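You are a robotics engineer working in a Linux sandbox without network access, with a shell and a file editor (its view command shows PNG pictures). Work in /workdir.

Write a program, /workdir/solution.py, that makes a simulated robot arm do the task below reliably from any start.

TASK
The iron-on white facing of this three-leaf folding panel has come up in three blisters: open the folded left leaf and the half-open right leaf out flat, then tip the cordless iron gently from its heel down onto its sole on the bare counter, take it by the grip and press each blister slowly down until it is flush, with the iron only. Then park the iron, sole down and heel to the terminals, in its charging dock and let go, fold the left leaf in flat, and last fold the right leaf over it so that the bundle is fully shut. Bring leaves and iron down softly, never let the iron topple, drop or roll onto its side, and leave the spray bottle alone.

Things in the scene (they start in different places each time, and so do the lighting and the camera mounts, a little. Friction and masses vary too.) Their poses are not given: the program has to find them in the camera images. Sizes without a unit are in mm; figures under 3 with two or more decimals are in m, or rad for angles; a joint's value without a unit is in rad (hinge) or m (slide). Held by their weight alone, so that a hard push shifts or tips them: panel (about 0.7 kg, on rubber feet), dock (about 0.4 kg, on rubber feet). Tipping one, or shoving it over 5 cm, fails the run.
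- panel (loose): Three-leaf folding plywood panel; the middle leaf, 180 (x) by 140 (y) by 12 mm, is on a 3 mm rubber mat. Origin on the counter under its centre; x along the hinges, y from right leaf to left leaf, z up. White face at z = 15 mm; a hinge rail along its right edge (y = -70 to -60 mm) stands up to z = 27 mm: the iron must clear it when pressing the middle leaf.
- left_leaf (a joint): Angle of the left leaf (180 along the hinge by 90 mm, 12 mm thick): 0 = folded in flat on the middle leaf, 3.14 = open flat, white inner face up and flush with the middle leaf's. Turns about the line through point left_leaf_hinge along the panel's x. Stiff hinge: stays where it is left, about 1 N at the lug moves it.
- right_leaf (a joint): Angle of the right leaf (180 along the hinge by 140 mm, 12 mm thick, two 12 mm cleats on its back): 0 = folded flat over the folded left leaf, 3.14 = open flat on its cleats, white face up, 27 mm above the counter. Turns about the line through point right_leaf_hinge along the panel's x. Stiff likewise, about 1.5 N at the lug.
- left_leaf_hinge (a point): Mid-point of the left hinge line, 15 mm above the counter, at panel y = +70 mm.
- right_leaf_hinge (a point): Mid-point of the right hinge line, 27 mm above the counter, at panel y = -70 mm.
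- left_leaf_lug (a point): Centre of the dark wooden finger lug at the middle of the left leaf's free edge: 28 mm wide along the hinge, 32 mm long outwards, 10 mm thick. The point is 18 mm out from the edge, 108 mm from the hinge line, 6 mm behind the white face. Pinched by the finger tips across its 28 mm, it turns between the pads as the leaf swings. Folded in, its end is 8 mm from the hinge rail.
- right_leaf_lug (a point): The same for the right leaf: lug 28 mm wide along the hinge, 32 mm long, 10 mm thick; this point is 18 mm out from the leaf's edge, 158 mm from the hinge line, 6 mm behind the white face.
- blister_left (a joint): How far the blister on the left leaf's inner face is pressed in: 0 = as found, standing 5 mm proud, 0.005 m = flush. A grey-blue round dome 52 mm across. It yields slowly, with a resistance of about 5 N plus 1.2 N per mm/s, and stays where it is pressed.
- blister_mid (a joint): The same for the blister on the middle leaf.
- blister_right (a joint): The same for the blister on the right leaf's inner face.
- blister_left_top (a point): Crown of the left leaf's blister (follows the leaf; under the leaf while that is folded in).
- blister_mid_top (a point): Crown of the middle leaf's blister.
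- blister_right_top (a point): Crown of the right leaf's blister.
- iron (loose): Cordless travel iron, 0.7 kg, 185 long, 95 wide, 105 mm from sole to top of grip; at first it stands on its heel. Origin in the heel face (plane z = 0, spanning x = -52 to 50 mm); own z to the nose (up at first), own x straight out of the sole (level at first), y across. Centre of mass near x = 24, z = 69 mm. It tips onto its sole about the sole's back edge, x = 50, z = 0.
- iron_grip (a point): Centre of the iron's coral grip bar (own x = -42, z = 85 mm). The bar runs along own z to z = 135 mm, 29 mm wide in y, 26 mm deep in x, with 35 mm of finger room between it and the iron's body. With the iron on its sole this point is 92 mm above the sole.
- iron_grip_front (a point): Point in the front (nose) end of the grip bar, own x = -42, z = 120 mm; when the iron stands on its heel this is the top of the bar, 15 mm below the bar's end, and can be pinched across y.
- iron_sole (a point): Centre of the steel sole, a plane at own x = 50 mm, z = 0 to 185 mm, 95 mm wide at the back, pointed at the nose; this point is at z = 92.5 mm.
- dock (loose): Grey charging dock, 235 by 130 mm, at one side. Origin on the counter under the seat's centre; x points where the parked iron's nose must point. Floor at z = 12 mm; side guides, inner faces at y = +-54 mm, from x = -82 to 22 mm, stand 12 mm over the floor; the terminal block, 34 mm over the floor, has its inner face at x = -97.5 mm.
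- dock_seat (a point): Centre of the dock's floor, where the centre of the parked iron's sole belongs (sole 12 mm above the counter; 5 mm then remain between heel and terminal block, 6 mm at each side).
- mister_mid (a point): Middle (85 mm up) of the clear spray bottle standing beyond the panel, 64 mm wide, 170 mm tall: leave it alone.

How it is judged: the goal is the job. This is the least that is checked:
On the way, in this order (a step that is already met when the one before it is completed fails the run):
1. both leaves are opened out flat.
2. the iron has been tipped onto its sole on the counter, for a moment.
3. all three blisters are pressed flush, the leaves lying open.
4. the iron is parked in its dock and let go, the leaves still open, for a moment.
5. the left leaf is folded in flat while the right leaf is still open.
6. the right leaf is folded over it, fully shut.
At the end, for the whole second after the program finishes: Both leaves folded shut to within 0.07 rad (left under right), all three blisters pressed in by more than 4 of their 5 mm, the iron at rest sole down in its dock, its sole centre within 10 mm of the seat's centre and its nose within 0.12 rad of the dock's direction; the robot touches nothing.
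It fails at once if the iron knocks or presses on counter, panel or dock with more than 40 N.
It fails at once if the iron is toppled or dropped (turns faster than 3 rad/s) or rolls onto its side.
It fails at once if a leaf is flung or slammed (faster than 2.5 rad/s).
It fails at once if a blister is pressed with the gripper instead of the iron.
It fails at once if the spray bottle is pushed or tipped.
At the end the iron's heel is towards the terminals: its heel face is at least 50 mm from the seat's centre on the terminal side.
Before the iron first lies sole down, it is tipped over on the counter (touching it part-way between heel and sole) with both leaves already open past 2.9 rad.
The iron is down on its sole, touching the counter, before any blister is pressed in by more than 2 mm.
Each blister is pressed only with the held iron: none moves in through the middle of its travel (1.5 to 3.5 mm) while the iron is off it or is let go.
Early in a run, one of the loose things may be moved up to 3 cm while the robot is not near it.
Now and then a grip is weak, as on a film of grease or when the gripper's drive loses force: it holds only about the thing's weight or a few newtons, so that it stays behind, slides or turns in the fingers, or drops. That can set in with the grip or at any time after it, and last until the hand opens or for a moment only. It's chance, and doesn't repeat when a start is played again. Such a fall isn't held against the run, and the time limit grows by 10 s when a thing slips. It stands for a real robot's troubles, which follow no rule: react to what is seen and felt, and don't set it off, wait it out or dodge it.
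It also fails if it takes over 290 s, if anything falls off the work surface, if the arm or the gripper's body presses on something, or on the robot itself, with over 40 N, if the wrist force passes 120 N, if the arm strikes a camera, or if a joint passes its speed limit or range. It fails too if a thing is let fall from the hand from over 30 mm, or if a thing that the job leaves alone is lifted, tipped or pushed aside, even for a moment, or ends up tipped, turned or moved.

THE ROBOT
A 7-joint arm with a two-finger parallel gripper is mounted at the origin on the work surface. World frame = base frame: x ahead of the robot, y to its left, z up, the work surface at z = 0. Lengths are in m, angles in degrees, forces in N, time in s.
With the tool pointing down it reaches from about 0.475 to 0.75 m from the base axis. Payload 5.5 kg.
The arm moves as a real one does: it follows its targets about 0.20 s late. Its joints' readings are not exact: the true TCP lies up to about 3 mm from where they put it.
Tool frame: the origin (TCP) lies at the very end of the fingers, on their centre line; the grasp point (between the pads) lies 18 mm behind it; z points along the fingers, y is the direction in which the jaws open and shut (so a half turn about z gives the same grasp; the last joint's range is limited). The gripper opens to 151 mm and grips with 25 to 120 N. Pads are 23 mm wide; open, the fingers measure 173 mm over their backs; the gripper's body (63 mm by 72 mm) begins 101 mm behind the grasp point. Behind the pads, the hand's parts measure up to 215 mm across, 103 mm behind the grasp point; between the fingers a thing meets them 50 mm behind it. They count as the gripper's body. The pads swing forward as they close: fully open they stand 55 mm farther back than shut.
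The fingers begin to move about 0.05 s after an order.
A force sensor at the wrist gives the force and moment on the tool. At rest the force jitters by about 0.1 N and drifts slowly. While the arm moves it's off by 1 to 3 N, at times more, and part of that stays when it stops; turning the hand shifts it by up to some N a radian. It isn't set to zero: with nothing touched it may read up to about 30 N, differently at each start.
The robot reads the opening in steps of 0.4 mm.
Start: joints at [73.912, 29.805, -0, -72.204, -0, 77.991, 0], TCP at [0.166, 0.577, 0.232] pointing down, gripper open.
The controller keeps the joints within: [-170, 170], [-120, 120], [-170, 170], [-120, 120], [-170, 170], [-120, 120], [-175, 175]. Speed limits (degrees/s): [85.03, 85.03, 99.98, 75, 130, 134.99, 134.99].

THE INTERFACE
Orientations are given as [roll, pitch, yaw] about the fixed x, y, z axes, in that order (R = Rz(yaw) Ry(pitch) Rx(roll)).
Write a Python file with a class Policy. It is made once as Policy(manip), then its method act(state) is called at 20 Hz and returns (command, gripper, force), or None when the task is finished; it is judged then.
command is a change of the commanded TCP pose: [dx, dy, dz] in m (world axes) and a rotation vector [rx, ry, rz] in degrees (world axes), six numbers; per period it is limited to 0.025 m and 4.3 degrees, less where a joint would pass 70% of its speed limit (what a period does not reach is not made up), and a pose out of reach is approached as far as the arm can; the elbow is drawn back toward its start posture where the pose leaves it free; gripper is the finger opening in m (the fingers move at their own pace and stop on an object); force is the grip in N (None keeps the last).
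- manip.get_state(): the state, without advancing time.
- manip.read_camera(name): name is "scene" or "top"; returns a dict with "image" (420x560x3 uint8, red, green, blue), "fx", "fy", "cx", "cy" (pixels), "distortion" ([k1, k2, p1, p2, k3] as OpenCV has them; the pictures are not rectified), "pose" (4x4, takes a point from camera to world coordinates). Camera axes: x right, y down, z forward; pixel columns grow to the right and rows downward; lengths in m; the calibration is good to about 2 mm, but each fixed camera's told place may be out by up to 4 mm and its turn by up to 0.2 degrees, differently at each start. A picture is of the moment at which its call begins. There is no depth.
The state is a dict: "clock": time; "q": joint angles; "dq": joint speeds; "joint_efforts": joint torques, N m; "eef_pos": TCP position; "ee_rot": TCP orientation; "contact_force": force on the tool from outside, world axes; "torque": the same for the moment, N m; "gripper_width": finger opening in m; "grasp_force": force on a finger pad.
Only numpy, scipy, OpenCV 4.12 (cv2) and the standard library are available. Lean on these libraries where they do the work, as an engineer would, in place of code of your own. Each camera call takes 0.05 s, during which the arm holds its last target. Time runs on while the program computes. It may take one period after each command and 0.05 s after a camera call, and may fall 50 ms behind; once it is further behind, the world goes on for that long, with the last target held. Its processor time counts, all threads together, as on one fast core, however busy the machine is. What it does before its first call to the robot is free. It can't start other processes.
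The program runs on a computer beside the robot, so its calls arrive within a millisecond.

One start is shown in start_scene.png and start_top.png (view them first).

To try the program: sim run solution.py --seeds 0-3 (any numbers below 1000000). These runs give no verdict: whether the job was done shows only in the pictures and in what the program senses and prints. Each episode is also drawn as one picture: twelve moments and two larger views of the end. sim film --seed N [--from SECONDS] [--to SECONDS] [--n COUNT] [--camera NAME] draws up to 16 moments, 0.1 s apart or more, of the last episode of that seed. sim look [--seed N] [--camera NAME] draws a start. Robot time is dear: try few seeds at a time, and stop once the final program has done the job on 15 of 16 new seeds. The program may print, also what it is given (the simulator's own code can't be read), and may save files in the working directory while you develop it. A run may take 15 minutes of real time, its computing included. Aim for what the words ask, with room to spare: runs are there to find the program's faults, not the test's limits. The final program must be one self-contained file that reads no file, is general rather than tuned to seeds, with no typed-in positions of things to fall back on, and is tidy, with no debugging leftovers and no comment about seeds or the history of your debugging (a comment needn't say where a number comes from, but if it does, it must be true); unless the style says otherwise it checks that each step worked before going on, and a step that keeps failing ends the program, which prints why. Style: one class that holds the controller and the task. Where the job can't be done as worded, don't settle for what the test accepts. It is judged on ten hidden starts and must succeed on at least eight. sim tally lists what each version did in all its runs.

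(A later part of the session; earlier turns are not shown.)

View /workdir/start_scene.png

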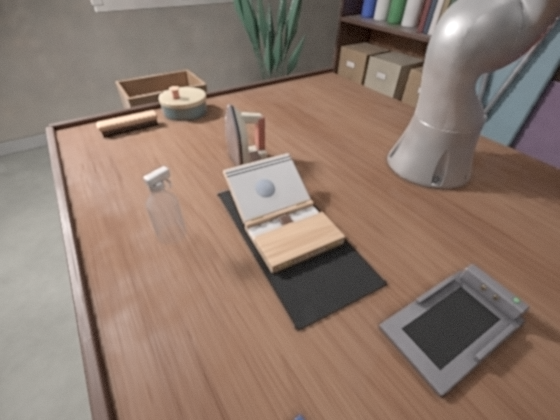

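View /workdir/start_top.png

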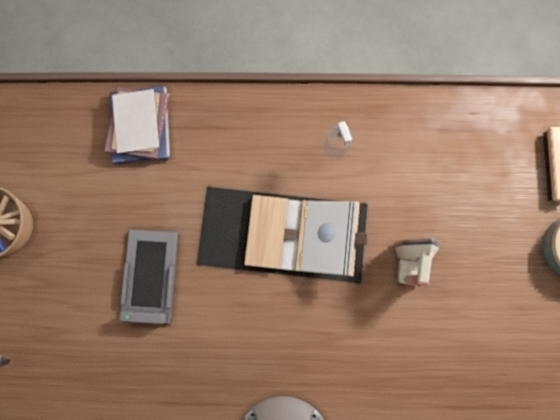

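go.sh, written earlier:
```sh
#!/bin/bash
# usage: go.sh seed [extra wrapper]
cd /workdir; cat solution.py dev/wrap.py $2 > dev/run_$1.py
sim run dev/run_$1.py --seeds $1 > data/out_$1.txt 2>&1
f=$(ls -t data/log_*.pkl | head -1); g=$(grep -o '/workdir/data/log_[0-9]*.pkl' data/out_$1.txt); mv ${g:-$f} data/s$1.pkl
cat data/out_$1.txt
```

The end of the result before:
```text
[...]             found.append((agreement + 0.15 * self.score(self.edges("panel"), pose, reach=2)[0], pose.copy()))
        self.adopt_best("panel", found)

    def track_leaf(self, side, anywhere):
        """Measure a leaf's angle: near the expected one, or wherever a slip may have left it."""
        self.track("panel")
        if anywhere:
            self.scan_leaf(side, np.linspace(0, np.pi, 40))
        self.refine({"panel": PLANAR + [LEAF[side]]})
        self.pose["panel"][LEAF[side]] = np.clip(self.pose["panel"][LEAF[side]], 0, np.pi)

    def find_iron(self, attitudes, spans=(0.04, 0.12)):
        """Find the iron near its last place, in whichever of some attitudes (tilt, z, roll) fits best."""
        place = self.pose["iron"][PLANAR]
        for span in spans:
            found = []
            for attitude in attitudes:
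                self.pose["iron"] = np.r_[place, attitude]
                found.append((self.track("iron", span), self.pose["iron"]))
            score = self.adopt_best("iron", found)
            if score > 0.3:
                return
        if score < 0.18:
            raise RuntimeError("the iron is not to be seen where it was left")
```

```bash
cd /workdir && sim film --seed 304 --from 56 --to 80 --n 16 --camera scene; sed -n '/def find_fallen_iron/,$p' solution.py; cat dev/go.sh; cat dev/wrap.py; cat dev/lg.py
```

```text
picture: /workdir/pics/part_3_304.png
    def find_fallen_iron(self):
        """Find the iron flat on the counter, the dock or a leaf, or lying across a step."""
        self.find_iron([(ON_SOLE, z, 0) for z in (0, SEAT_Z, 0.015, 0.027)]
                       + [(ON_SOLE, 0.02, roll) for roll in (-0.2, 0.2)], spans=(0.07, 0.12))
        flat = self.refine({"iron": PLANAR}), self.pose["iron"].copy()
        self.refine({"iron": PLANAR + [TILT, HEIGHT, ROLL]})
        askew = self.refine({"iron": PLANAR + [TILT, HEIGHT, ROLL]}) - 0.04, self.pose["iron"]
        self.adopt_best("iron", [flat, askew])

    def blueness(self, link):
        """Points 1 mm apart on a leaf's white face, in its frame, and how blue the top camera sees each."""
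        low, high = FACE_Y[link]
        grid = np.stack(np.meshgrid(np.arange(-0.084, 0.085, MM), np.arange(low + 0.005, high - 0.004, MM),
                                    [FACE_Z[link]]), -1)[:, :, 0]
        pixels = self.project("top", self.apply(self.frames("panel", self.pose["panel"])[link], grid))
        red, _, blue = np.moveaxis(self.colours_at("top", pixels), -1, 0)
        blueness = (blue - red) / (blue + red)
        return grid, blueness - np.median(blueness)

    def find_blister(self, link):
        """A blister's centre, in its leaf's frame, and how much bluer it is than the facing."""
        grid, blueness = self.blueness(link)
        disc = np.float32(cv2.getStructuringElement(cv2.MORPH_ELLIPSE, (51, 51)))
        mean = cv2.filter2D(blueness, -1, disc / disc.sum(), borderType=cv2.BORDER_CONSTANT)
        _, contrast, _, (column, row) = cv2.minMaxLoc(mean)
        if contrast < 0.012:
            raise RuntimeError(f"no blister is to be seen on the {link} face")
        return grid[row, column], contrast

    def still_up(self, link, centre, contrast):
        """Whether a blister's crown still shows above the facing."""
        grid, blueness = self.blueness(link)
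        distance = np.linalg.norm(grid - centre, axis=-1)
        crown = blueness[distance < 0.012].mean() - np.median(blueness[abs(distance - 0.030) < 0.003])
        return crown > 0.4 * contrast
#!/bin/bash
# usage: go.sh seed [extra wrapper]
cd /workdir; cat solution.py dev/wrap.py $2 > dev/run_$1.py
sim run dev/run_$1.py --seeds $1 > data/out_$1.txt 2>&1
f=$(ls -t data/log_*.pkl | head -1); g=$(grep -o '/workdir/data/log_[0-9]*.pkl' data/out_$1.txt); mv ${g:-$f} data/s$1.pkl
cat data/out_$1.txt

import pickle, os, sys
np.set_printoptions(precision=3, suppress=True, linewidth=200)
Base = Policy
class Policy(Base):
    def __init__(s, m):
        Base.__init__(s, m); s.fh = None
    def where(s):
        g, names = s.script, []
        while g is not None and hasattr(g, 'gi_code'):
            names.append(g.gi_code.co_name); g = g.gi_yieldfrom
        return '/'.join(names[1:])
    def act(s, st):
        if s.fh is None:
            s.fh = open('/workdir/data/log_%d.pkl' % int(abs(st['contact_force'][0]) * 1e6), 'wb'); print('LOG', s.fh.name)
        r = Base.act(s, st)
        pickle.dump(dict(st, cmd=s.position, tag=s.where(), zero=s.zero, w=s.width), s.fh); s.fh.flush()
        if r is None: print('END', st['clock'])
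        return r
    def note(s, *a):
        print('%.1f' % s.state['clock'], *[round(float(x), 3) if isinstance(x, (float, np.floating)) else x for x in a])
    def look(s):
        Base.look(s)
        pickle.dump((s.state['clock'], {n: {k: v for k, v in c.items() if k != 'smooth'} for n, c in s.cameras.items()}, s.manip.get_state(), s.pose, s.camera_error, s.offset), s.fh)
import pickle,sys,numpy as np
np.set_printoptions(precision=2,suppress=True,linewidth=200)
def read(f='/workdir/data/log.pkl'):
    L=[];S=[]
    with open(f,'rb') as h:
        while 1:
            try: x=pickle.load(h)
            except Exception: break
            (L if isinstance(x,dict) else S).append(x)
    return L,S
if __name__=='__main__':
    L,S=read('/workdir/data/s%s.pkl'%sys.argv[1]); a,b=map(float,sys.argv[2:4]); k=int(sys.argv[4]); t0=None
    for i,l in enumerate(L):
        if a<=l['clock']<=b:
            if t0 is None: t0=l['torque']
            if i%k==0: print('%6.2f %-22s'%(l['clock'],'/'.join(l['tag'].split('/')[-2:])),(l['eef_pos']*1e3).round(1),'F',(l['contact_force']-l['zero']).round(1),'T',l['torque']-t0,'w %.1f %.1f g %.1f'%(l['w']*1e3,l['gripper_width']*1e3,l['grasp_force']))
```

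View /workdir/pics/part_3_304.png

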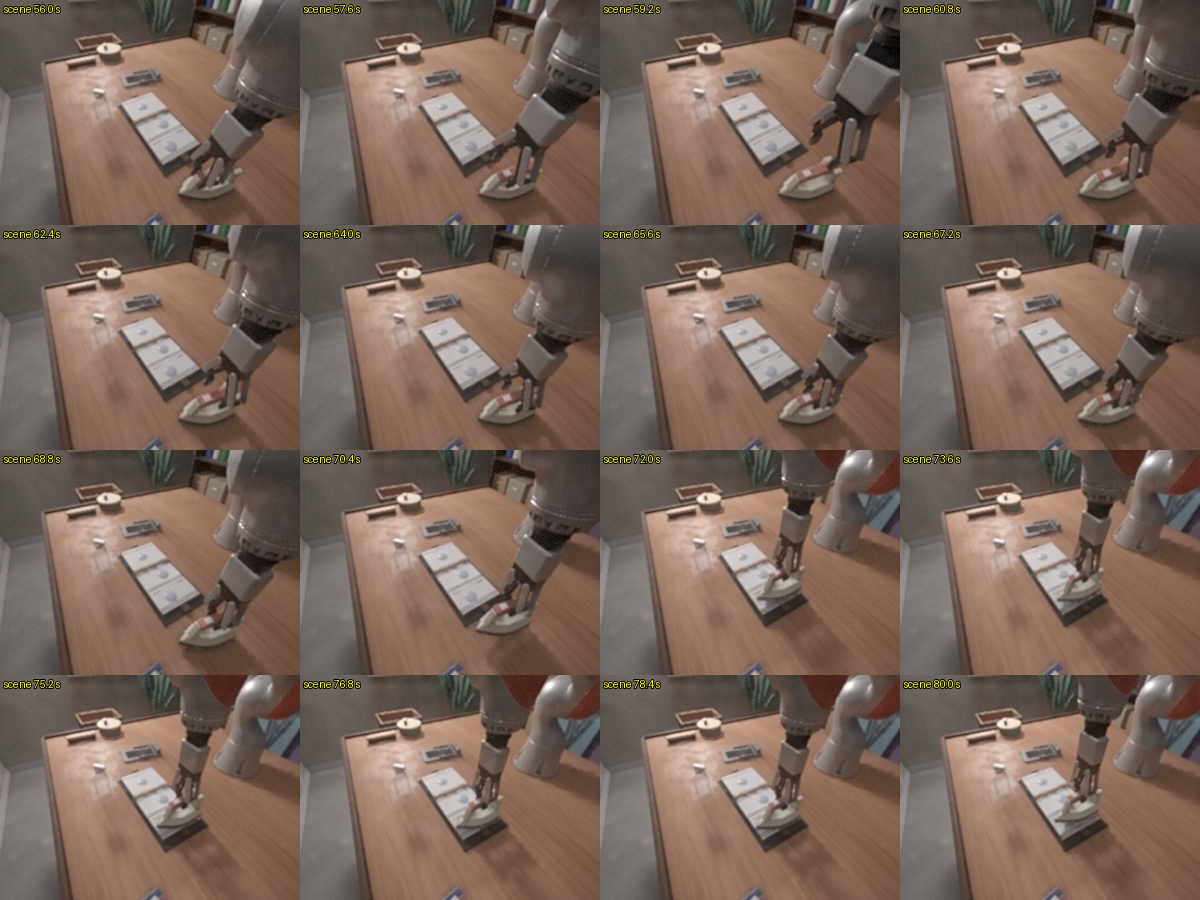

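```bash
cd /workdir && bash dev/go.sh 304
```

```text
seed 304: ran (162.56 s, 3.16 s of it while the program computed)
  peaks (forces smoothed over 0.04 s; joint_speed as a share of its limit): {'wrist_N': 18.14, 'joint_speed': 0.54}
  printed:
    LOG /workdir/data/log_8033730.pkl
     28.2 s  left leaf felt flat and seen 0.01 rad from open
     36.1 s  right leaf felt flat and seen 0.01 rad from open
     58.0 s  iron lies on its sole
    112.8 s  iron lies 2.3 mm and 0.00 rad from its seat in the dock
    112.8 s  blisters still up: none
    139.0 s  left leaf felt flat and seen 0.01 rad from shut
    161.0 s  right leaf felt flat and seen 0.00 rad from shut
    161.0 s  done
    END 161.0083
seed 304 drawn, picture: /workdir/pics/film_54_304.png
1 run
```

```bash
cd /workdir && python3 dev/lg.py 304 66 82 6 | cut -c1-170
```

```bash
cd /workdir && sim run solution.py --seeds 306-309 2>&1 | tail -80
```

```text
 66.25 pinch_bar/pinch        [545.1 321.6  69.4] F [-0.1  1.6  1.4] T [-0.03  0.1   0.  ] w 32.4 32.7 g 0.7
 66.55 pinch_bar/pinch        [545.2 322.   69.4] F [0.1 1.5 1.3] T [-0.11 -0.02 -0.01] w 31.4 31.6 g 0.6
 66.85 pinch_bar/pinch        [545.3 322.3  69.5] F [0.6 1.4 1.3] T [-0.11 -0.05 -0.02] w 30.4 30.9 g 0.6
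 67.15 pinch_bar/pinch        [545.4 322.6  69.4] F [0.3 1.5 1.3] T [-0.11 -0.06 -0.02] w 29.4 29.8 g 0.6
 67.45 pinch_bar/pinch        [545.4 322.9  69.4] F [-0.1  0.6  2.9] T [-0.37  0.05 -0.03] w 28.3 28.7 g 5.2
 67.75 pinch_bar/pinch        [545.4 323.   69.5] F [-0.8 -0.6  5. ] T [-0.77  0.22 -0.03] w 28.6 28.7 g 13.6
 68.05 clamp/wait             [545.5 322.9  70. ] F [-1.6 -1.1 11.2] T [-0.94  0.55 -0.03] w 0.0 26.2 g 89.8
 68.35 pick_iron/move         [545.5 322.9  70.1] F [ 0.1 -0.2  4.4] T [-0.64  0.   -0.03] w 0.0 26.2 g 90.1
 68.65 pick_iron/move         [545.1 322.7  71.5] F [-0.5  0.2 -8.1] T [-0.53 -0.05 -0.02] w 0.0 26.2 g 91.2
 68.95 pick_iron/move         [545.1 322.7  83.7] F [-0.4  0.2 -7.5] T [-0.51 -0.05 -0.02] w 0.0 26.2 g 91.2
 69.25 pick_iron/move         [545.1 322.7 100.9] F [-0.3  0.2 -7.3] T [-0.53 -0.05 -0.  ] w 0.0 26.2 g 91.2
 69.55 pick_iron/wait         [545.2 322.7 110.4] F [-0.1  0.2 -7.3] T [-0.51 -0.05 -0.02] w 0.0 26.2 g 91.2
 69.85 pick_iron/wait         [545.1 322.7 111.5] F [-0.  -0.1 -7.6] T [-0.52 -0.05 -0.02] w 0.0 26.2 g 91.2
 70.15 carry_over_panel/carry [544.9 321.2 111.6] F [-0.1  0.7  0. ] T [-0.42 -0.06 -0.01] w 0.0 26.2 g 91.2
 70.45 carry_over_panel/carry [543.8 304.2 111.6] F [-0.6  1.1  0.1] T [-0.41 -0.07 -0.01] w 0.0 26.2 g 91.2
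 70.75 carry_over_panel/carry [541.2 268.6 111.6] F [ 0.4 -0.1  0.1] T [-0.46 -0.06 -0.01] w 0.0 26.2 g 91.2
 71.05 carry_over_panel/carry [537.9 223.9 111.6] F [1.  0.  0.3] T [-0.52 -0.05 -0.01] w 0.0 26.2 g 91.2
 71.35 carry_over_panel/carry [534.6 182.7 111.7] F [-0.4 -1.4 -0.2] T [-0.58 -0.05 -0.01] w 0.0 26.2 g 91.2
 71.65 carry/wait             [532.6 156.7 111.7] F [ 0.4 -0.5  0.3] T [-0.62 -0.06 -0.01] w 0.0 26.2 g 91.2
 71.95 carry/wait             [531.9 150.3 111.7] F [-0. -0.  0.] T [-0.51 -0.04 -0.02] w 0.0 26.2 g 91.2
 72.25 lower_iron/touch       [531.8 149.8 111.6] F [ 0.1 -0.1  0.1] T [-0.5  -0.04 -0.01] w 0.0 26.2 g 91.2
 72.55 lower_iron/touch       [531.8 149.8 110.4] F [ 0.  -0.1 -0.2] T [-0.49 -0.05 -0.01] w 0.0 26.2 g 91.2
 72.85 lower_iron/touch       [531.8 149.8 108.6] F [ 0.3 -0.1 -0.3] T [-0.5  -0.05 -0.01] w 0.0 26.2 g 91.2
 73.15 lower_iron/touch       [531.8 149.8 106.8] F [ 0.2 -0.3 -0.4] T [-0.5  -0.05 -0.01] w 0.0 26.2 g 91.2
 73.45 lower_iron/touch       [531.8 149.8 105. ] F [ 0.3 -0.2 -0. ] T [-0.49 -0.05 -0.01] w 0.0 26.2 g 91.2
 73.75 lower_iron/touch       [531.8 149.8 103.2] F [ 0.3 -0.  -0.1] T [-0.5  -0.05 -0.01] w 0.0 26.2 g 91.2
 74.05 lower_iron/touch       [531.9 149.8 101.4] F [ 0.3 -0.1  0.3] T [-0.49 -0.05 -0.01] w 0.0 26.2 g 91.2
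 74.35 lower_iron/touch       [531.8 149.8  99.6] F [ 0.2  0.2 -0.1] T [-0.48 -0.04 -0.01] w 0.0 26.2 g 91.2
 74.65 lower_iron/touch       [531.8 149.8  97.8] F [ 0.1 -0.1 -0.3] T [-0.5  -0.05 -0.  ] w 0.0 26.2 g 91.2
 74.95 lower_iron/touch       [531.8 149.8  96. ] F [-0.  -0.1  0.1] T [-0.49 -0.05 -0.02] w 0.0 26.2 g 91.2
 75.25 lower_iron/touch       [531.8 149.8  94.2] F [ 0.3 -0.2 -0.2] T [-0.5  -0.04 -0.02] w 0.0 26.2 g 91.2
 75.55 lower_iron/touch       [531.8 149.8  92.8] F [0.3 0.  0.1] T [-0.5  -0.05 -0.01] w 0.0 26.2 g 91.2
 75.85 lower_iron/bear_down   [531.8 149.8  92.5] F [ 0.2 -0.1 -0.1] T [-0.49 -0.05 -0.02] w 0.0 26.2 g 91.2
 76.15 lower_iron/bear_down   [531.8 149.8  91.7] F [ 0.1 -0.  -0. ] T [-0.48 -0.04 -0.01] w 0.0 26.2 g 91.2
 76.45 lower_iron/bear_down   [531.8 149.8  90.8] F [-0.  -0.   0.1] T [-0.49 -0.04 -0.01] w 0.0 26.2 g 91.2
 76.75 lower_iron/bear_down   [531.9 149.9  90.2] F [-1.3 -0.2  7.1] T [-0.57  0.3  -0.01] w 0.0 26.2 g 91.9
 77.05 lower_iron/bear_down   [531.9 149.9  89.6] F [-1.3 -0.4  6.8] T [-0.57  0.26 -0.02] w 0.0 26.2 g 91.9
 77.35 lower_iron/bear_down   [532.  149.8  89.2] F [-1.3 -0.3  6.8] T [-0.57  0.25 -0.02] w 0.0 26.2 g 91.9
 77.65 lower_iron/bear_down   [532.  149.9  88.7] F [-1.3 -0.4  6.7] T [-0.56  0.26 -0.01] w 0.0 26.2 g 91.9
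 77.95 lower_iron/bear_down   [531.9 149.8  88.2] F [-1.4 -0.2  6.7] T [-0.56  0.27 -0.02] w 0.0 26.2 g 91.9
 78.25 lower_iron/bear_down   [531.9 149.8  87.7] F [-1.2 -0.1  6.7] T [-0.56  0.27 -0.01] w 0.0 26.2 g 91.9
 78.55 lower_iron/bear_down   [531.9 149.9  87.2] F [-1.4 -0.   6.7] T [-0.56  0.26 -0.01] w 0.0 26.2 g 91.9
 78.85 lower_iron/bear_down   [531.9 149.9  86.7] F [-1.2 -0.3  6.6] T [-0.56  0.27 -0.01] w 0.0 26.2 g 91.9
 79.15 lower_iron/bear_down   [532.  149.8  86.2] F [-1.3 -0.2  6.9] T [-0.55  0.26 -0.01] w 0.0 26.2 g 91.9
 79.45 lower_iron/bear_down   [532.2 149.9  85.8] F [-0.  -0.5  9.7] T [-0.65  0.02 -0.01] w 0.0 26.2 g 92.5
 79.75 lower_iron/bear_down   [532.3 149.9  85.6] F [ 0.1 -0.6 14.6] T [-0.7   0.11 -0.02] w 0.0 26.2 g 93.2
 80.05 raise_iron/move        [532.3 149.9  85.7] F [ 0.2 -0.6 11.9] T [-0.69  0.12 -0.01] w 0.0 26.2 g 93.1
 80.35 raise_iron/move        [531.8 149.9  90.7] F [-0.3  0.1 -0.5] T [-0.5  -0.04 -0.01] w 0.0 26.2 g 91.2
 80.65 raise_iron/move        [531.9 149.8 102.9] F [ 0.3 -0.3 -0.4] T [-0.5  -0.04 -0.02] w 0.0 26.2 g 91.2
 80.95 raise_iron/wait        [531.9 149.8 110.6] F [-0.3 -0.   0.1] T [-0.48 -0.05 -0.  ] w 0.0 26.2 g 91.2
 81.25 carry_over_panel/carry [531.7 147.5 111.6] F [-0.2  1.2 -0. ] T [-0.34 -0.03 -0.02] w 0.0 26.2 g 91.2
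 81.55 carry_over_panel/carry [530.2 122.3 111.6] F [0.6 0.8 0.3] T [-0.4  -0.06 -0.02] w 0.0 26.2 g 91.2
 81.85 carry_over_panel/carry [527.5  79.4 111.6] F [-0.  -1.3  0.3] T [-0.56 -0.04 -0.02] w 0.0 26.2 g 91.2
```

```text
seed 306: ran (160.84 s, 3.34 s of it while the program computed)
  peaks (forces smoothed over 0.04 s; joint_speed as a share of its limit): {'wrist_N': 19.64, 'joint_speed': 0.53}
  printed:
     28.1 s  left leaf felt flat and seen 0.00 rad from open
     36.3 s  right leaf felt flat and seen 0.01 rad from open
     57.2 s  iron lies on its sole
    111.8 s  iron lies 2.0 mm and 0.00 rad from its seat in the dock
    111.8 s  blisters still up: none
    137.2 s  left leaf felt flat and seen 0.02 rad from shut
    159.3 s  right leaf felt flat and seen 0.00 rad from shut
    159.3 s  done
seed 307: ran (158.77 s, 3.23 s of it while the program computed)
  peaks (forces smoothed over 0.04 s; joint_speed as a share of its limit): {'wrist_N': 18.36, 'joint_speed': 0.53}
  printed:
     27.7 s  left leaf felt flat and seen 0.00 rad from open
     34.9 s  right leaf felt flat and seen 0.00 rad from open
     55.8 s  iron lies on its sole
    110.2 s  iron lies 2.7 mm and 0.00 rad from its seat in the dock
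    110.2 s  blisters still up: none
    135.4 s  left leaf felt flat and seen 0.01 rad from shut
    157.2 s  right leaf felt flat and seen 0.00 rad from shut
    157.2 s  done
seed 308: ran (162.28 s, 3.28 s of it while the program computed)
  peaks (forces smoothed over 0.04 s; joint_speed as a share of its limit): {'wrist_N': 18.94, 'joint_speed': 0.51}
  printed:
     27.9 s  left leaf felt flat and seen 0.01 rad from open
     35.2 s  right leaf felt flat and seen 0.01 rad from open
     58.1 s  iron lies on its sole
    112.7 s  iron lies 1.1 mm and 0.01 rad from its seat in the dock
    112.7 s  blisters still up: none
    138.3 s  left leaf felt flat and seen 0.00 rad from shut
    160.7 s  right leaf felt flat and seen 0.00 rad from shut
    160.7 s  done
seed 309: ran (164.48 s, 3.08 s of it while the program computed)
  peaks (forces smoothed over 0.04 s; joint_speed as a share of its limit): {'wrist_N': 19.0, 'joint_speed': 0.53}
  printed:
     30.9 s  left leaf felt flat and seen 0.00 rad from open
     38.7 s  right leaf felt flat and seen 0.02 rad from open
     60.8 s  iron lies on its sole
    115.3 s  iron lies 1.6 mm and 0.01 rad from its seat in the dock
    115.3 s  blisters still up: none
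    141.0 s  left leaf felt flat and seen 0.02 rad from shut
    162.9 s  right leaf felt flat and seen 0.00 rad from shut
    162.9 s  done
seed 306 drawn, picture: /workdir/pics/film_58_306.png
seed 307 drawn, picture: /workdir/pics/film_58_307.png
seed 308 drawn, picture: /workdir/pics/film_58_308.png
seed 309 drawn, picture: /workdir/pics/film_58_309.png
4 run
```

```bash
cd /workdir && sim run solution.py --seeds 310-312 2>&1 | tail -80
```

View /workdir/pics/film_53_305.png

```text
seed 310: ran (162.22 s, 3.07 s of it while the program computed)
  peaks (forces smoothed over 0.04 s; joint_speed as a share of its limit): {'wrist_N': 17.99, 'joint_speed': 0.52}
  printed:
     27.9 s  left leaf felt flat and seen 0.00 rad from open
     35.6 s  right leaf felt flat and seen 0.01 rad from open
     58.0 s  iron lies on its sole
    113.2 s  iron lies 2.0 mm and 0.00 rad from its seat in the dock
    113.2 s  blisters still up: none
    138.8 s  left leaf felt flat and seen 0.00 rad from shut
    160.7 s  right leaf felt flat and seen 0.00 rad from shut
    160.7 s  done
seed 311: ran (198.85 s, 5.4 s of it while the program computed)
  peaks (forces smoothed over 0.04 s; joint_speed as a share of its limit): {'wrist_N': 18.62, 'joint_speed': 0.53}
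  printed:
     28.7 s  left leaf felt flat and seen 0.00 rad from open
     36.2 s  right leaf felt flat and seen 0.01 rad from open
     58.2 s  iron lies on its sole
     78.9 s  iron has slipped or snagged
     98.1 s  iron has slipped or snagged
    149.5 s  iron lies 2.1 mm and 0.01 rad from its seat in the dock
    149.5 s  blisters still up: none
    175.4 s  left leaf felt flat and seen 0.02 rad from shut
    197.3 s  right leaf felt flat and seen 0.00 rad from shut
    197.3 s  done
seed 312: ran (161.17 s, 3.02 s of it while the program computed)
  peaks (forces smoothed over 0.04 s; joint_speed as a share of its limit): {'wrist_N': 17.42, 'joint_speed': 0.53}
  printed:
     30.4 s  left leaf felt flat and seen 0.00 rad from open
     37.5 s  right leaf felt flat and seen 0.02 rad from open
     58.2 s  iron lies on its sole
    112.2 s  iron lies 2.7 mm and 0.01 rad from its seat in the dock
    112.2 s  blisters still up: none
    137.4 s  left leaf felt flat and seen 0.01 rad from shut
    159.6 s  right leaf felt flat and seen 0.00 rad from shut
    159.6 s  done
seed 310 drawn, picture: /workdir/pics/film_61_310.png
seed 311 drawn, picture: /workdir/pics/film_61_311.png
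seed 312 drawn, picture: /workdir/pics/film_61_312.png
3 run
```

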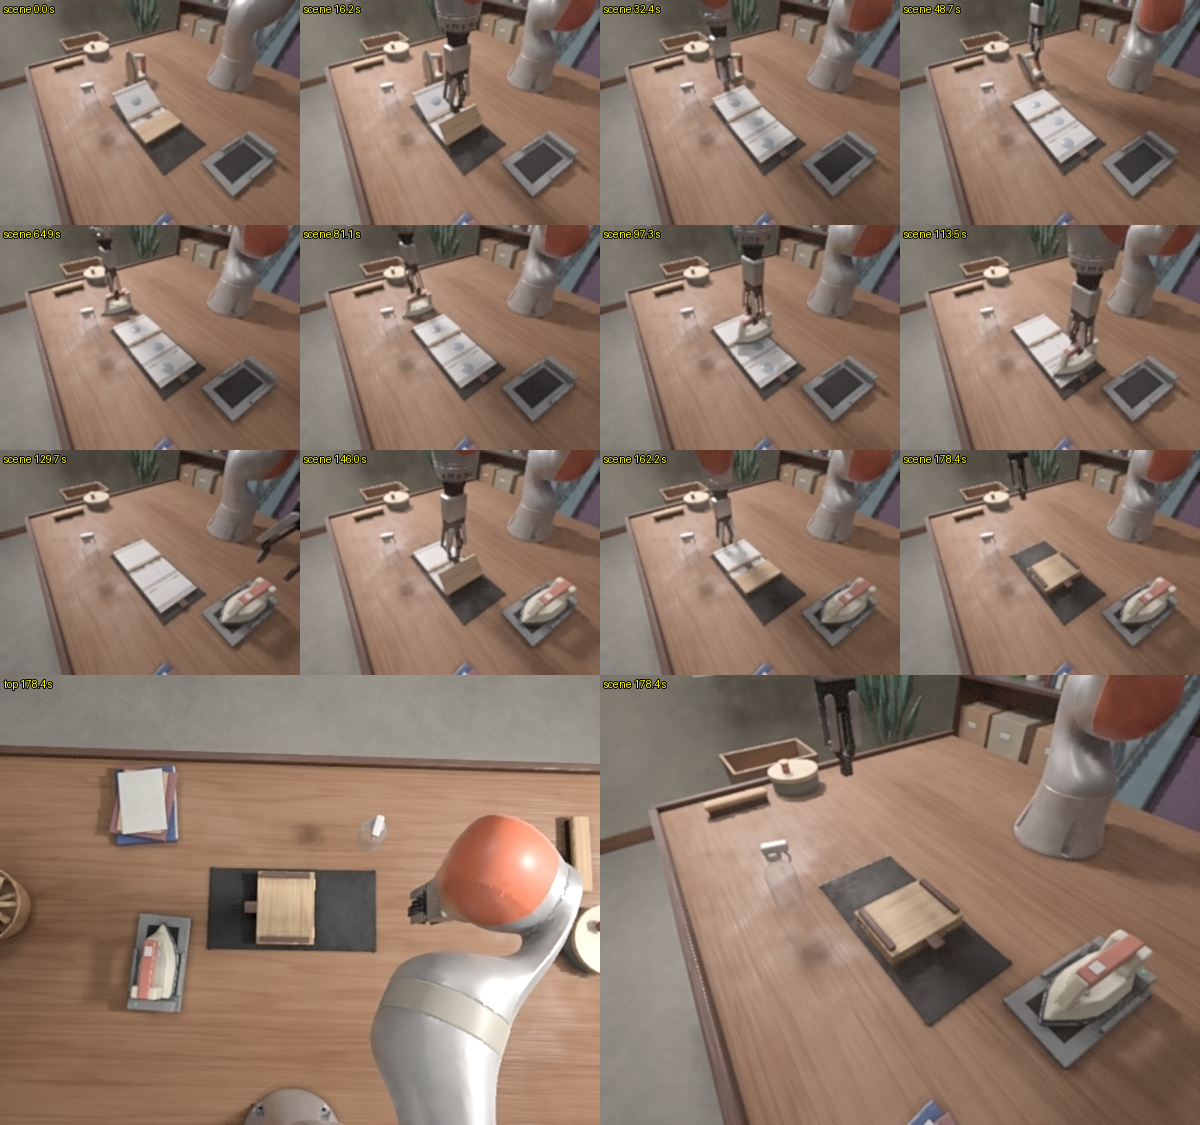

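```bash
cd /workdir && sim film --seed 311 --from 66 --to 81 --n 16 --camera scene; sim film --seed 311 --from 88 --to 118 --n 16 --camera scene; sim tally | tail -2
```

```text
picture: /workdir/pics/part_4_311.png
picture: /workdir/pics/part_5_311.png
version 11, solution.py as it stands: 13 runs, on seeds 300-312; peak wrist force 20 N, highest fall 0 mm, largest shift of a thing to be left alone 0 mm
version 12, dev/run_304.py: 1 runs, on seeds 304; peak wrist force 18 N, highest fall 0 mm, largest shift of a thing to be left alone 0 mm
```

View /workdir/pics/part_4_311.png

View /workdir/pics/part_5_311.png

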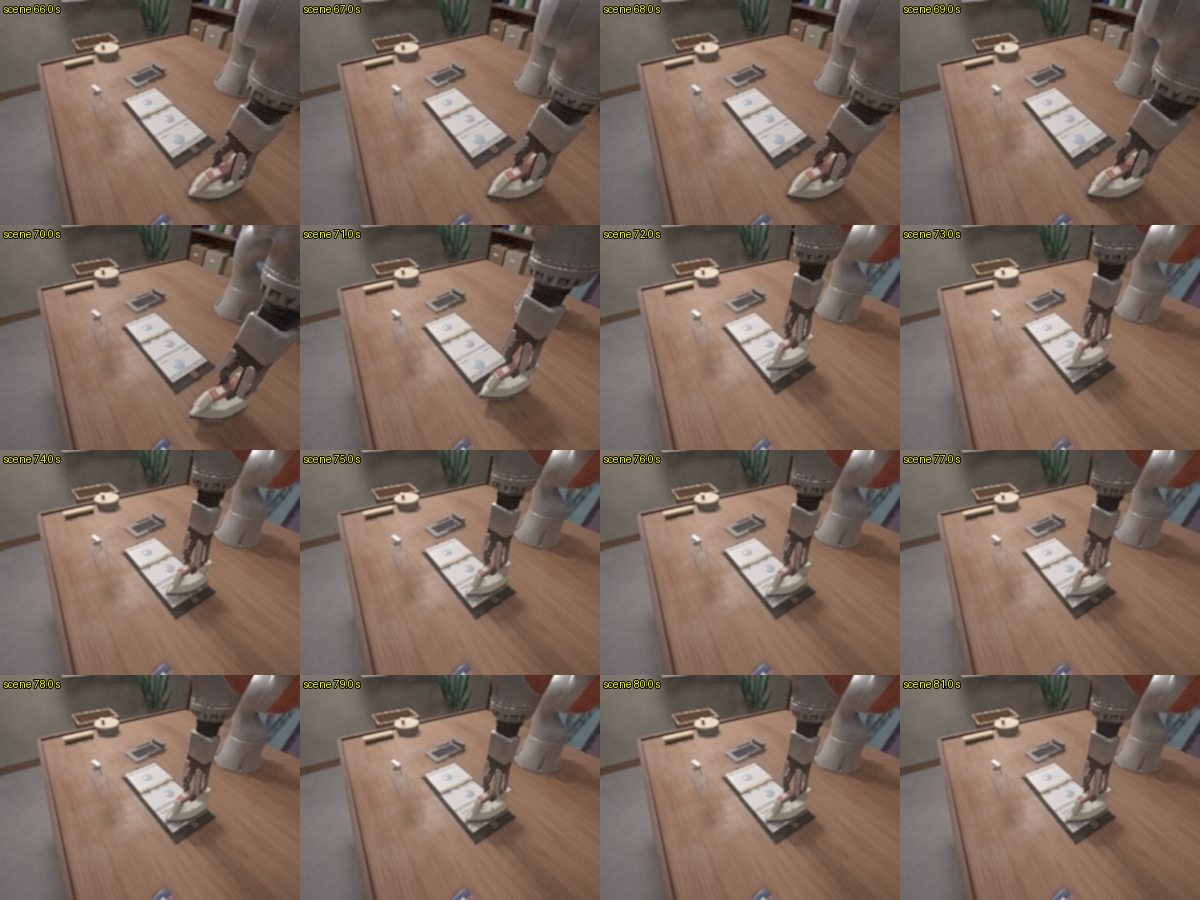

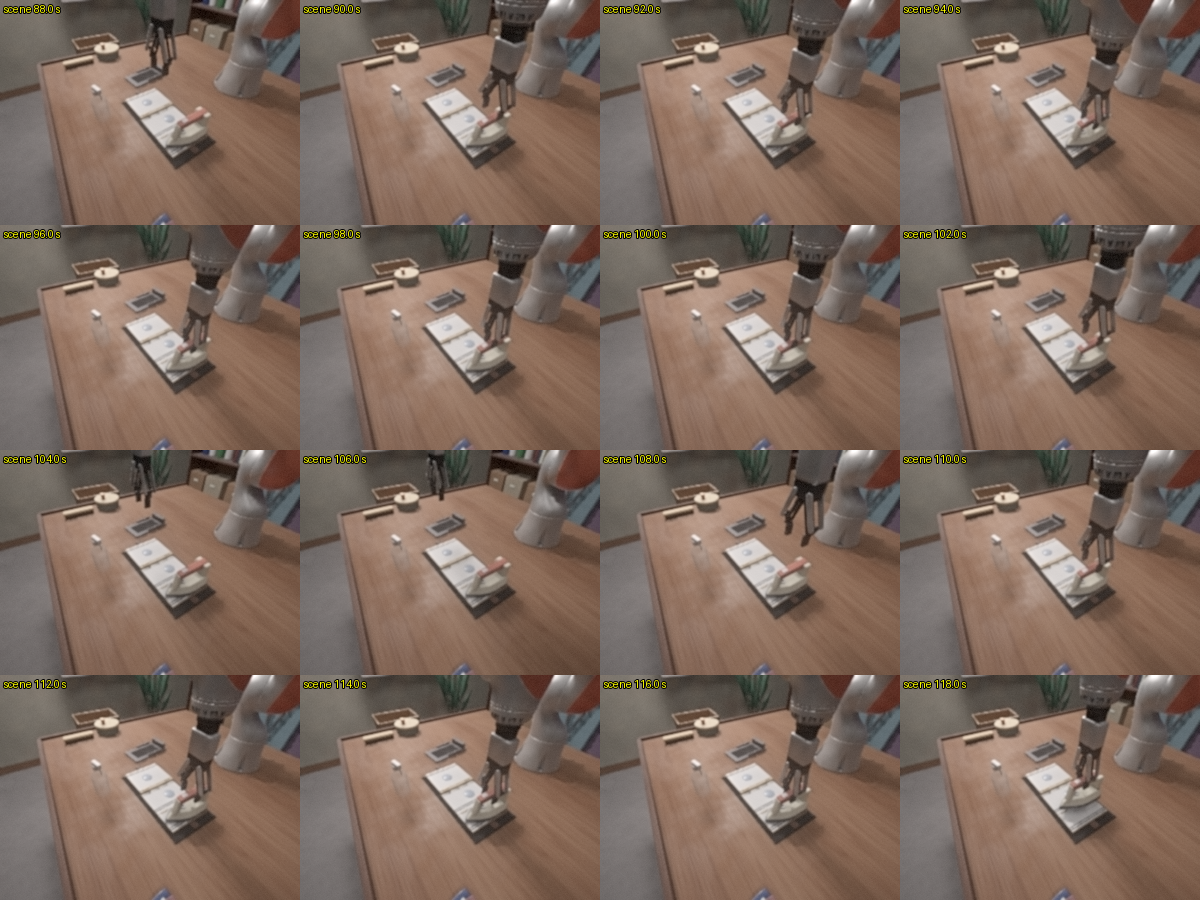

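```bash
cd /workdir && sim run solution.py --seeds 313-315 2>&1 | tail -60; sim tally | tail -2
```

```text
seed 313: ran (159.28 s, 3.48 s of it while the program computed)
  peaks (forces smoothed over 0.04 s; joint_speed as a share of its limit): {'wrist_N': 17.75, 'joint_speed': 0.53}
  printed:
     28.8 s  left leaf felt flat and seen 0.00 rad from open
     36.1 s  right leaf felt flat and seen 0.02 rad from open
     56.6 s  iron lies on its sole
    109.9 s  iron lies 2.1 mm and 0.00 rad from its seat in the dock
    109.9 s  blisters still up: none
    135.4 s  left leaf felt flat and seen 0.03 rad from shut
    157.7 s  right leaf felt flat and seen 0.00 rad from shut
    157.7 s  done
seed 314: ran (160.94 s, 3.29 s of it while the program computed)
  peaks (forces smoothed over 0.04 s; joint_speed as a share of its limit): {'wrist_N': 18.93, 'joint_speed': 0.53}
  printed:
     28.2 s  left leaf felt flat and seen 0.00 rad from open
     35.6 s  right leaf felt flat and seen 0.00 rad from open
     57.4 s  iron lies on its sole
    111.8 s  iron lies 1.2 mm and 0.00 rad from its seat in the dock
    111.8 s  blisters still up: none
    137.4 s  left leaf felt flat and seen 0.01 rad from shut
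    159.4 s  right leaf felt flat and seen 0.00 rad from shut
    159.4 s  done
seed 315: ran (182.01 s, 4.71 s of it while the program computed)
  peaks (forces smoothed over 0.04 s; joint_speed as a share of its limit): {'wrist_N': 18.83, 'joint_speed': 0.51}
  printed:
     28.6 s  left leaf felt flat and seen 0.00 rad from open
     36.5 s  right leaf felt flat and seen 0.01 rad from open
     59.0 s  iron lies on its sole
     70.2 s  iron has slipped or snagged
    131.6 s  iron lies 0.6 mm and 0.01 rad from its seat in the dock
    131.6 s  blisters still up: none
    157.7 s  left leaf felt flat and seen 0.00 rad from shut
    180.4 s  right leaf felt flat and seen 0.00 rad from shut
    180.4 s  done
seed 313 drawn, picture: /workdir/pics/film_64_313.png
seed 314 drawn, picture: /workdir/pics/film_64_314.png
seed 315 drawn, picture: /workdir/pics/film_64_315.png
3 run
version 11, solution.py as it stands: 16 runs, on seeds 300-315; peak wrist force 20 N, highest fall 0 mm, largest shift of a thing to be left alone 0 mm
version 12, dev/run_304.py: 1 runs, on seeds 304; peak wrist force 18 N, highest fall 0 mm, largest shift of a thing to be left alone 0 mm
```

```bash
cd /workdir && python3 - <<'E'
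import cv2,glob,numpy as np
T=[]
for s in range(300,316):
    f=sorted(glob.glob(f'pics/film_*_{s}.png'))[0]
    im=cv2.imread(f); t=im[775:1050,90:530].copy()
    cv2.putText(t,str(s),(5,20),0,0.6,(0,255,255),2); T.append(t)
cv2.imwrite('pics/ends.png',np.vstack([np.hstack(T[i:i+4]) for i in range(0,16,4)]))
E
grep -n "open(\|import \|seed" solution.py
```

View /workdir/pics/ends.png

```text
6:from collections import deque
8:import cv2
9:import numpy as np
10:from scipy.optimize import least_squares
11:from scipy.spatial import ConvexHull
12:from scipy.spatial.transform import Rotation
```

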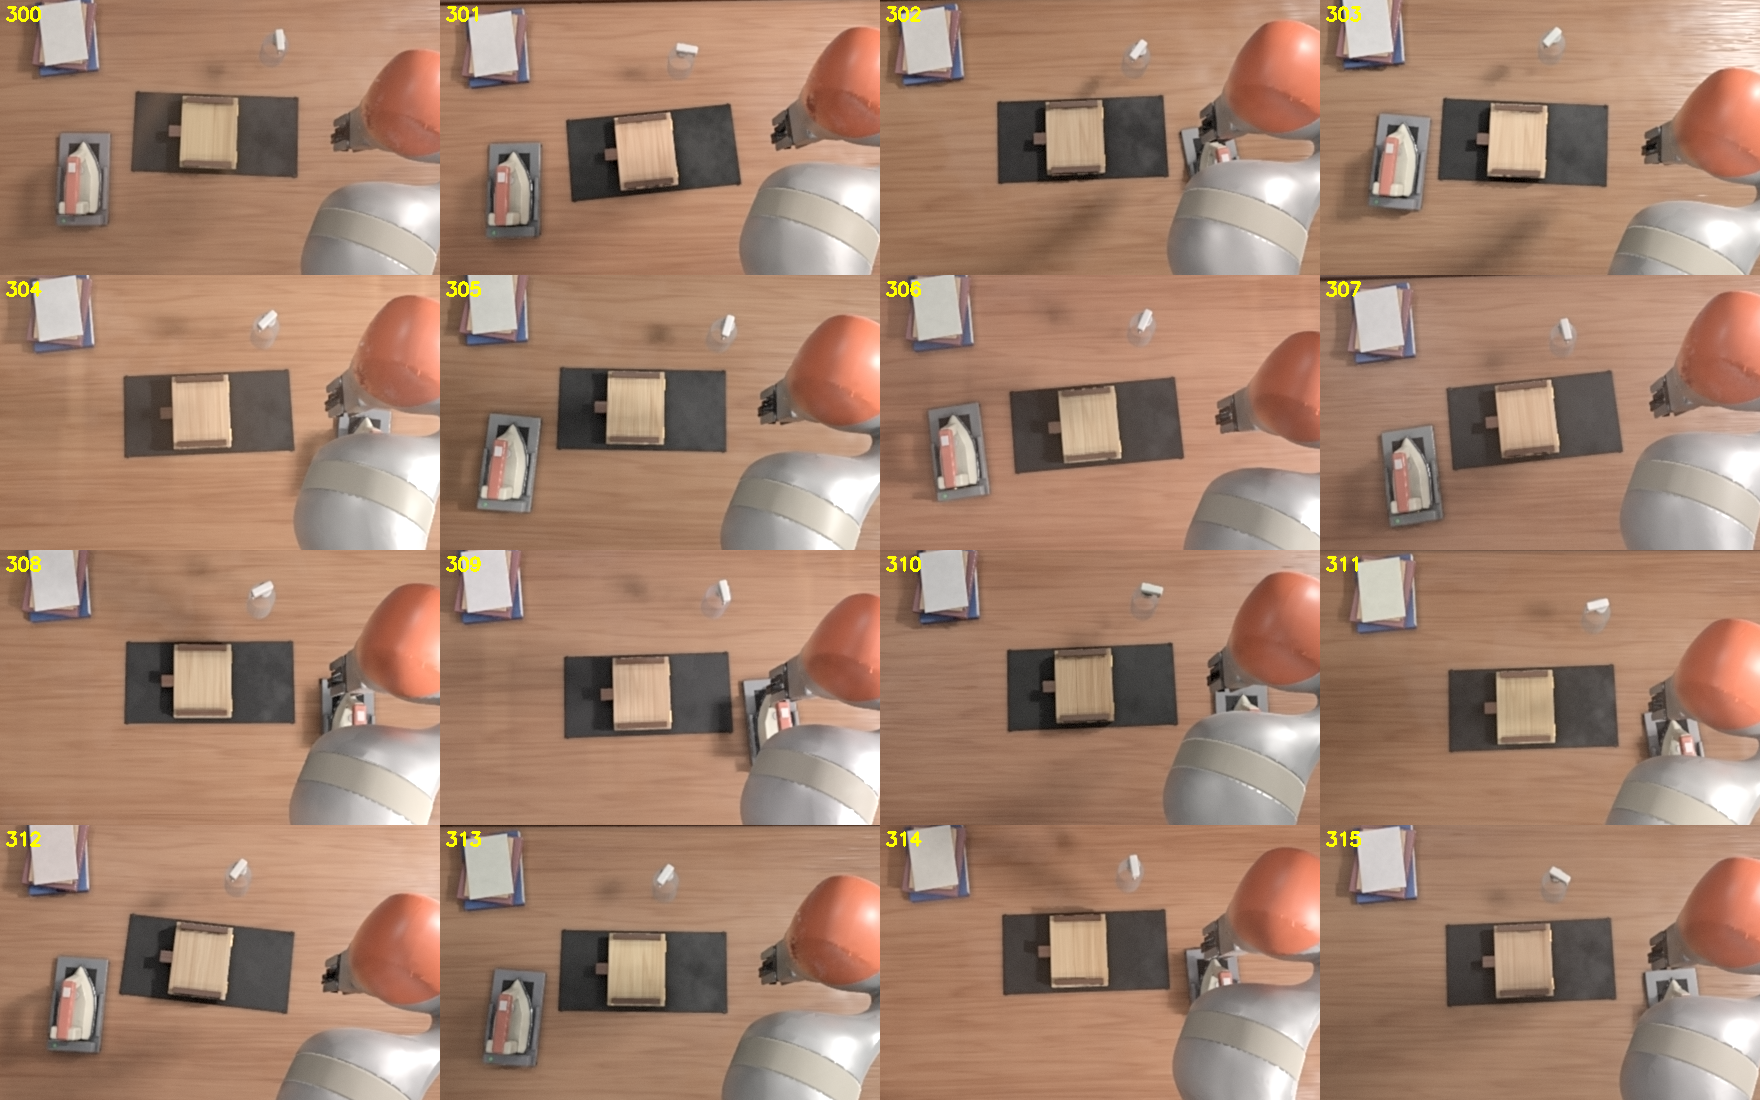

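```bash
cd /workdir && python3 - <<'E'
import cv2,glob,numpy as np
T=[]
for s in (302,304,308,309,310,311,314,315):
    f=sorted(glob.glob(f'pics/film_*_{s}.png'))[0]
    im=cv2.imread(f); t=cv2.resize(im[735:985,780:1030],(400,400),interpolation=cv2.INTER_CUBIC)
    cv2.putText(t,str(s),(5,20),0,0.6,(0,255,255),2); T.append(t)
cv2.imwrite('pics/ends2.png',np.vstack([np.hstack(T[i:i+4]) for i in (0,4)]))
E
```

View /workdir/pics/ends2.png

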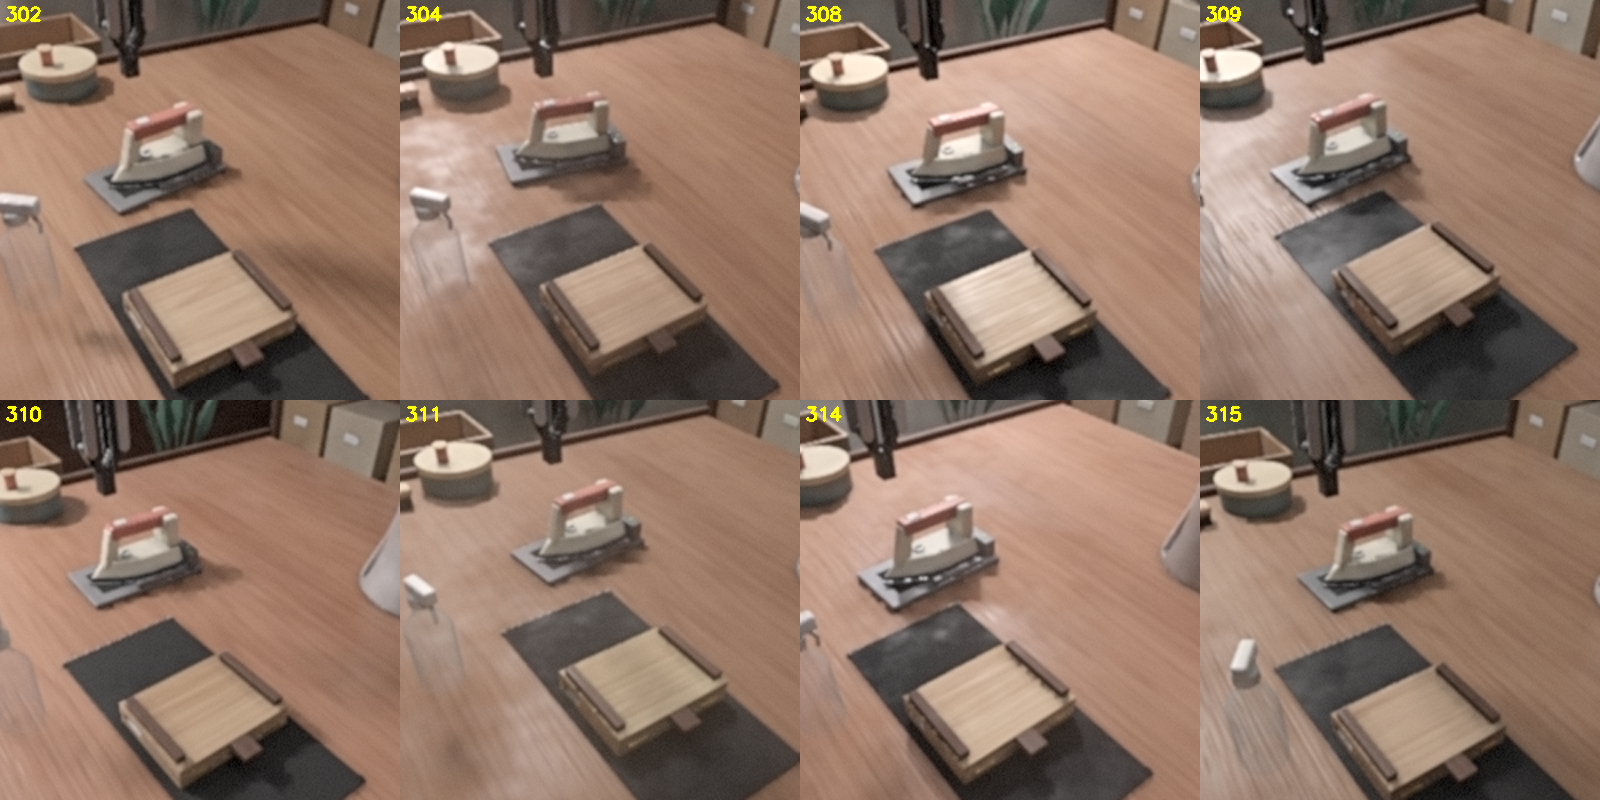

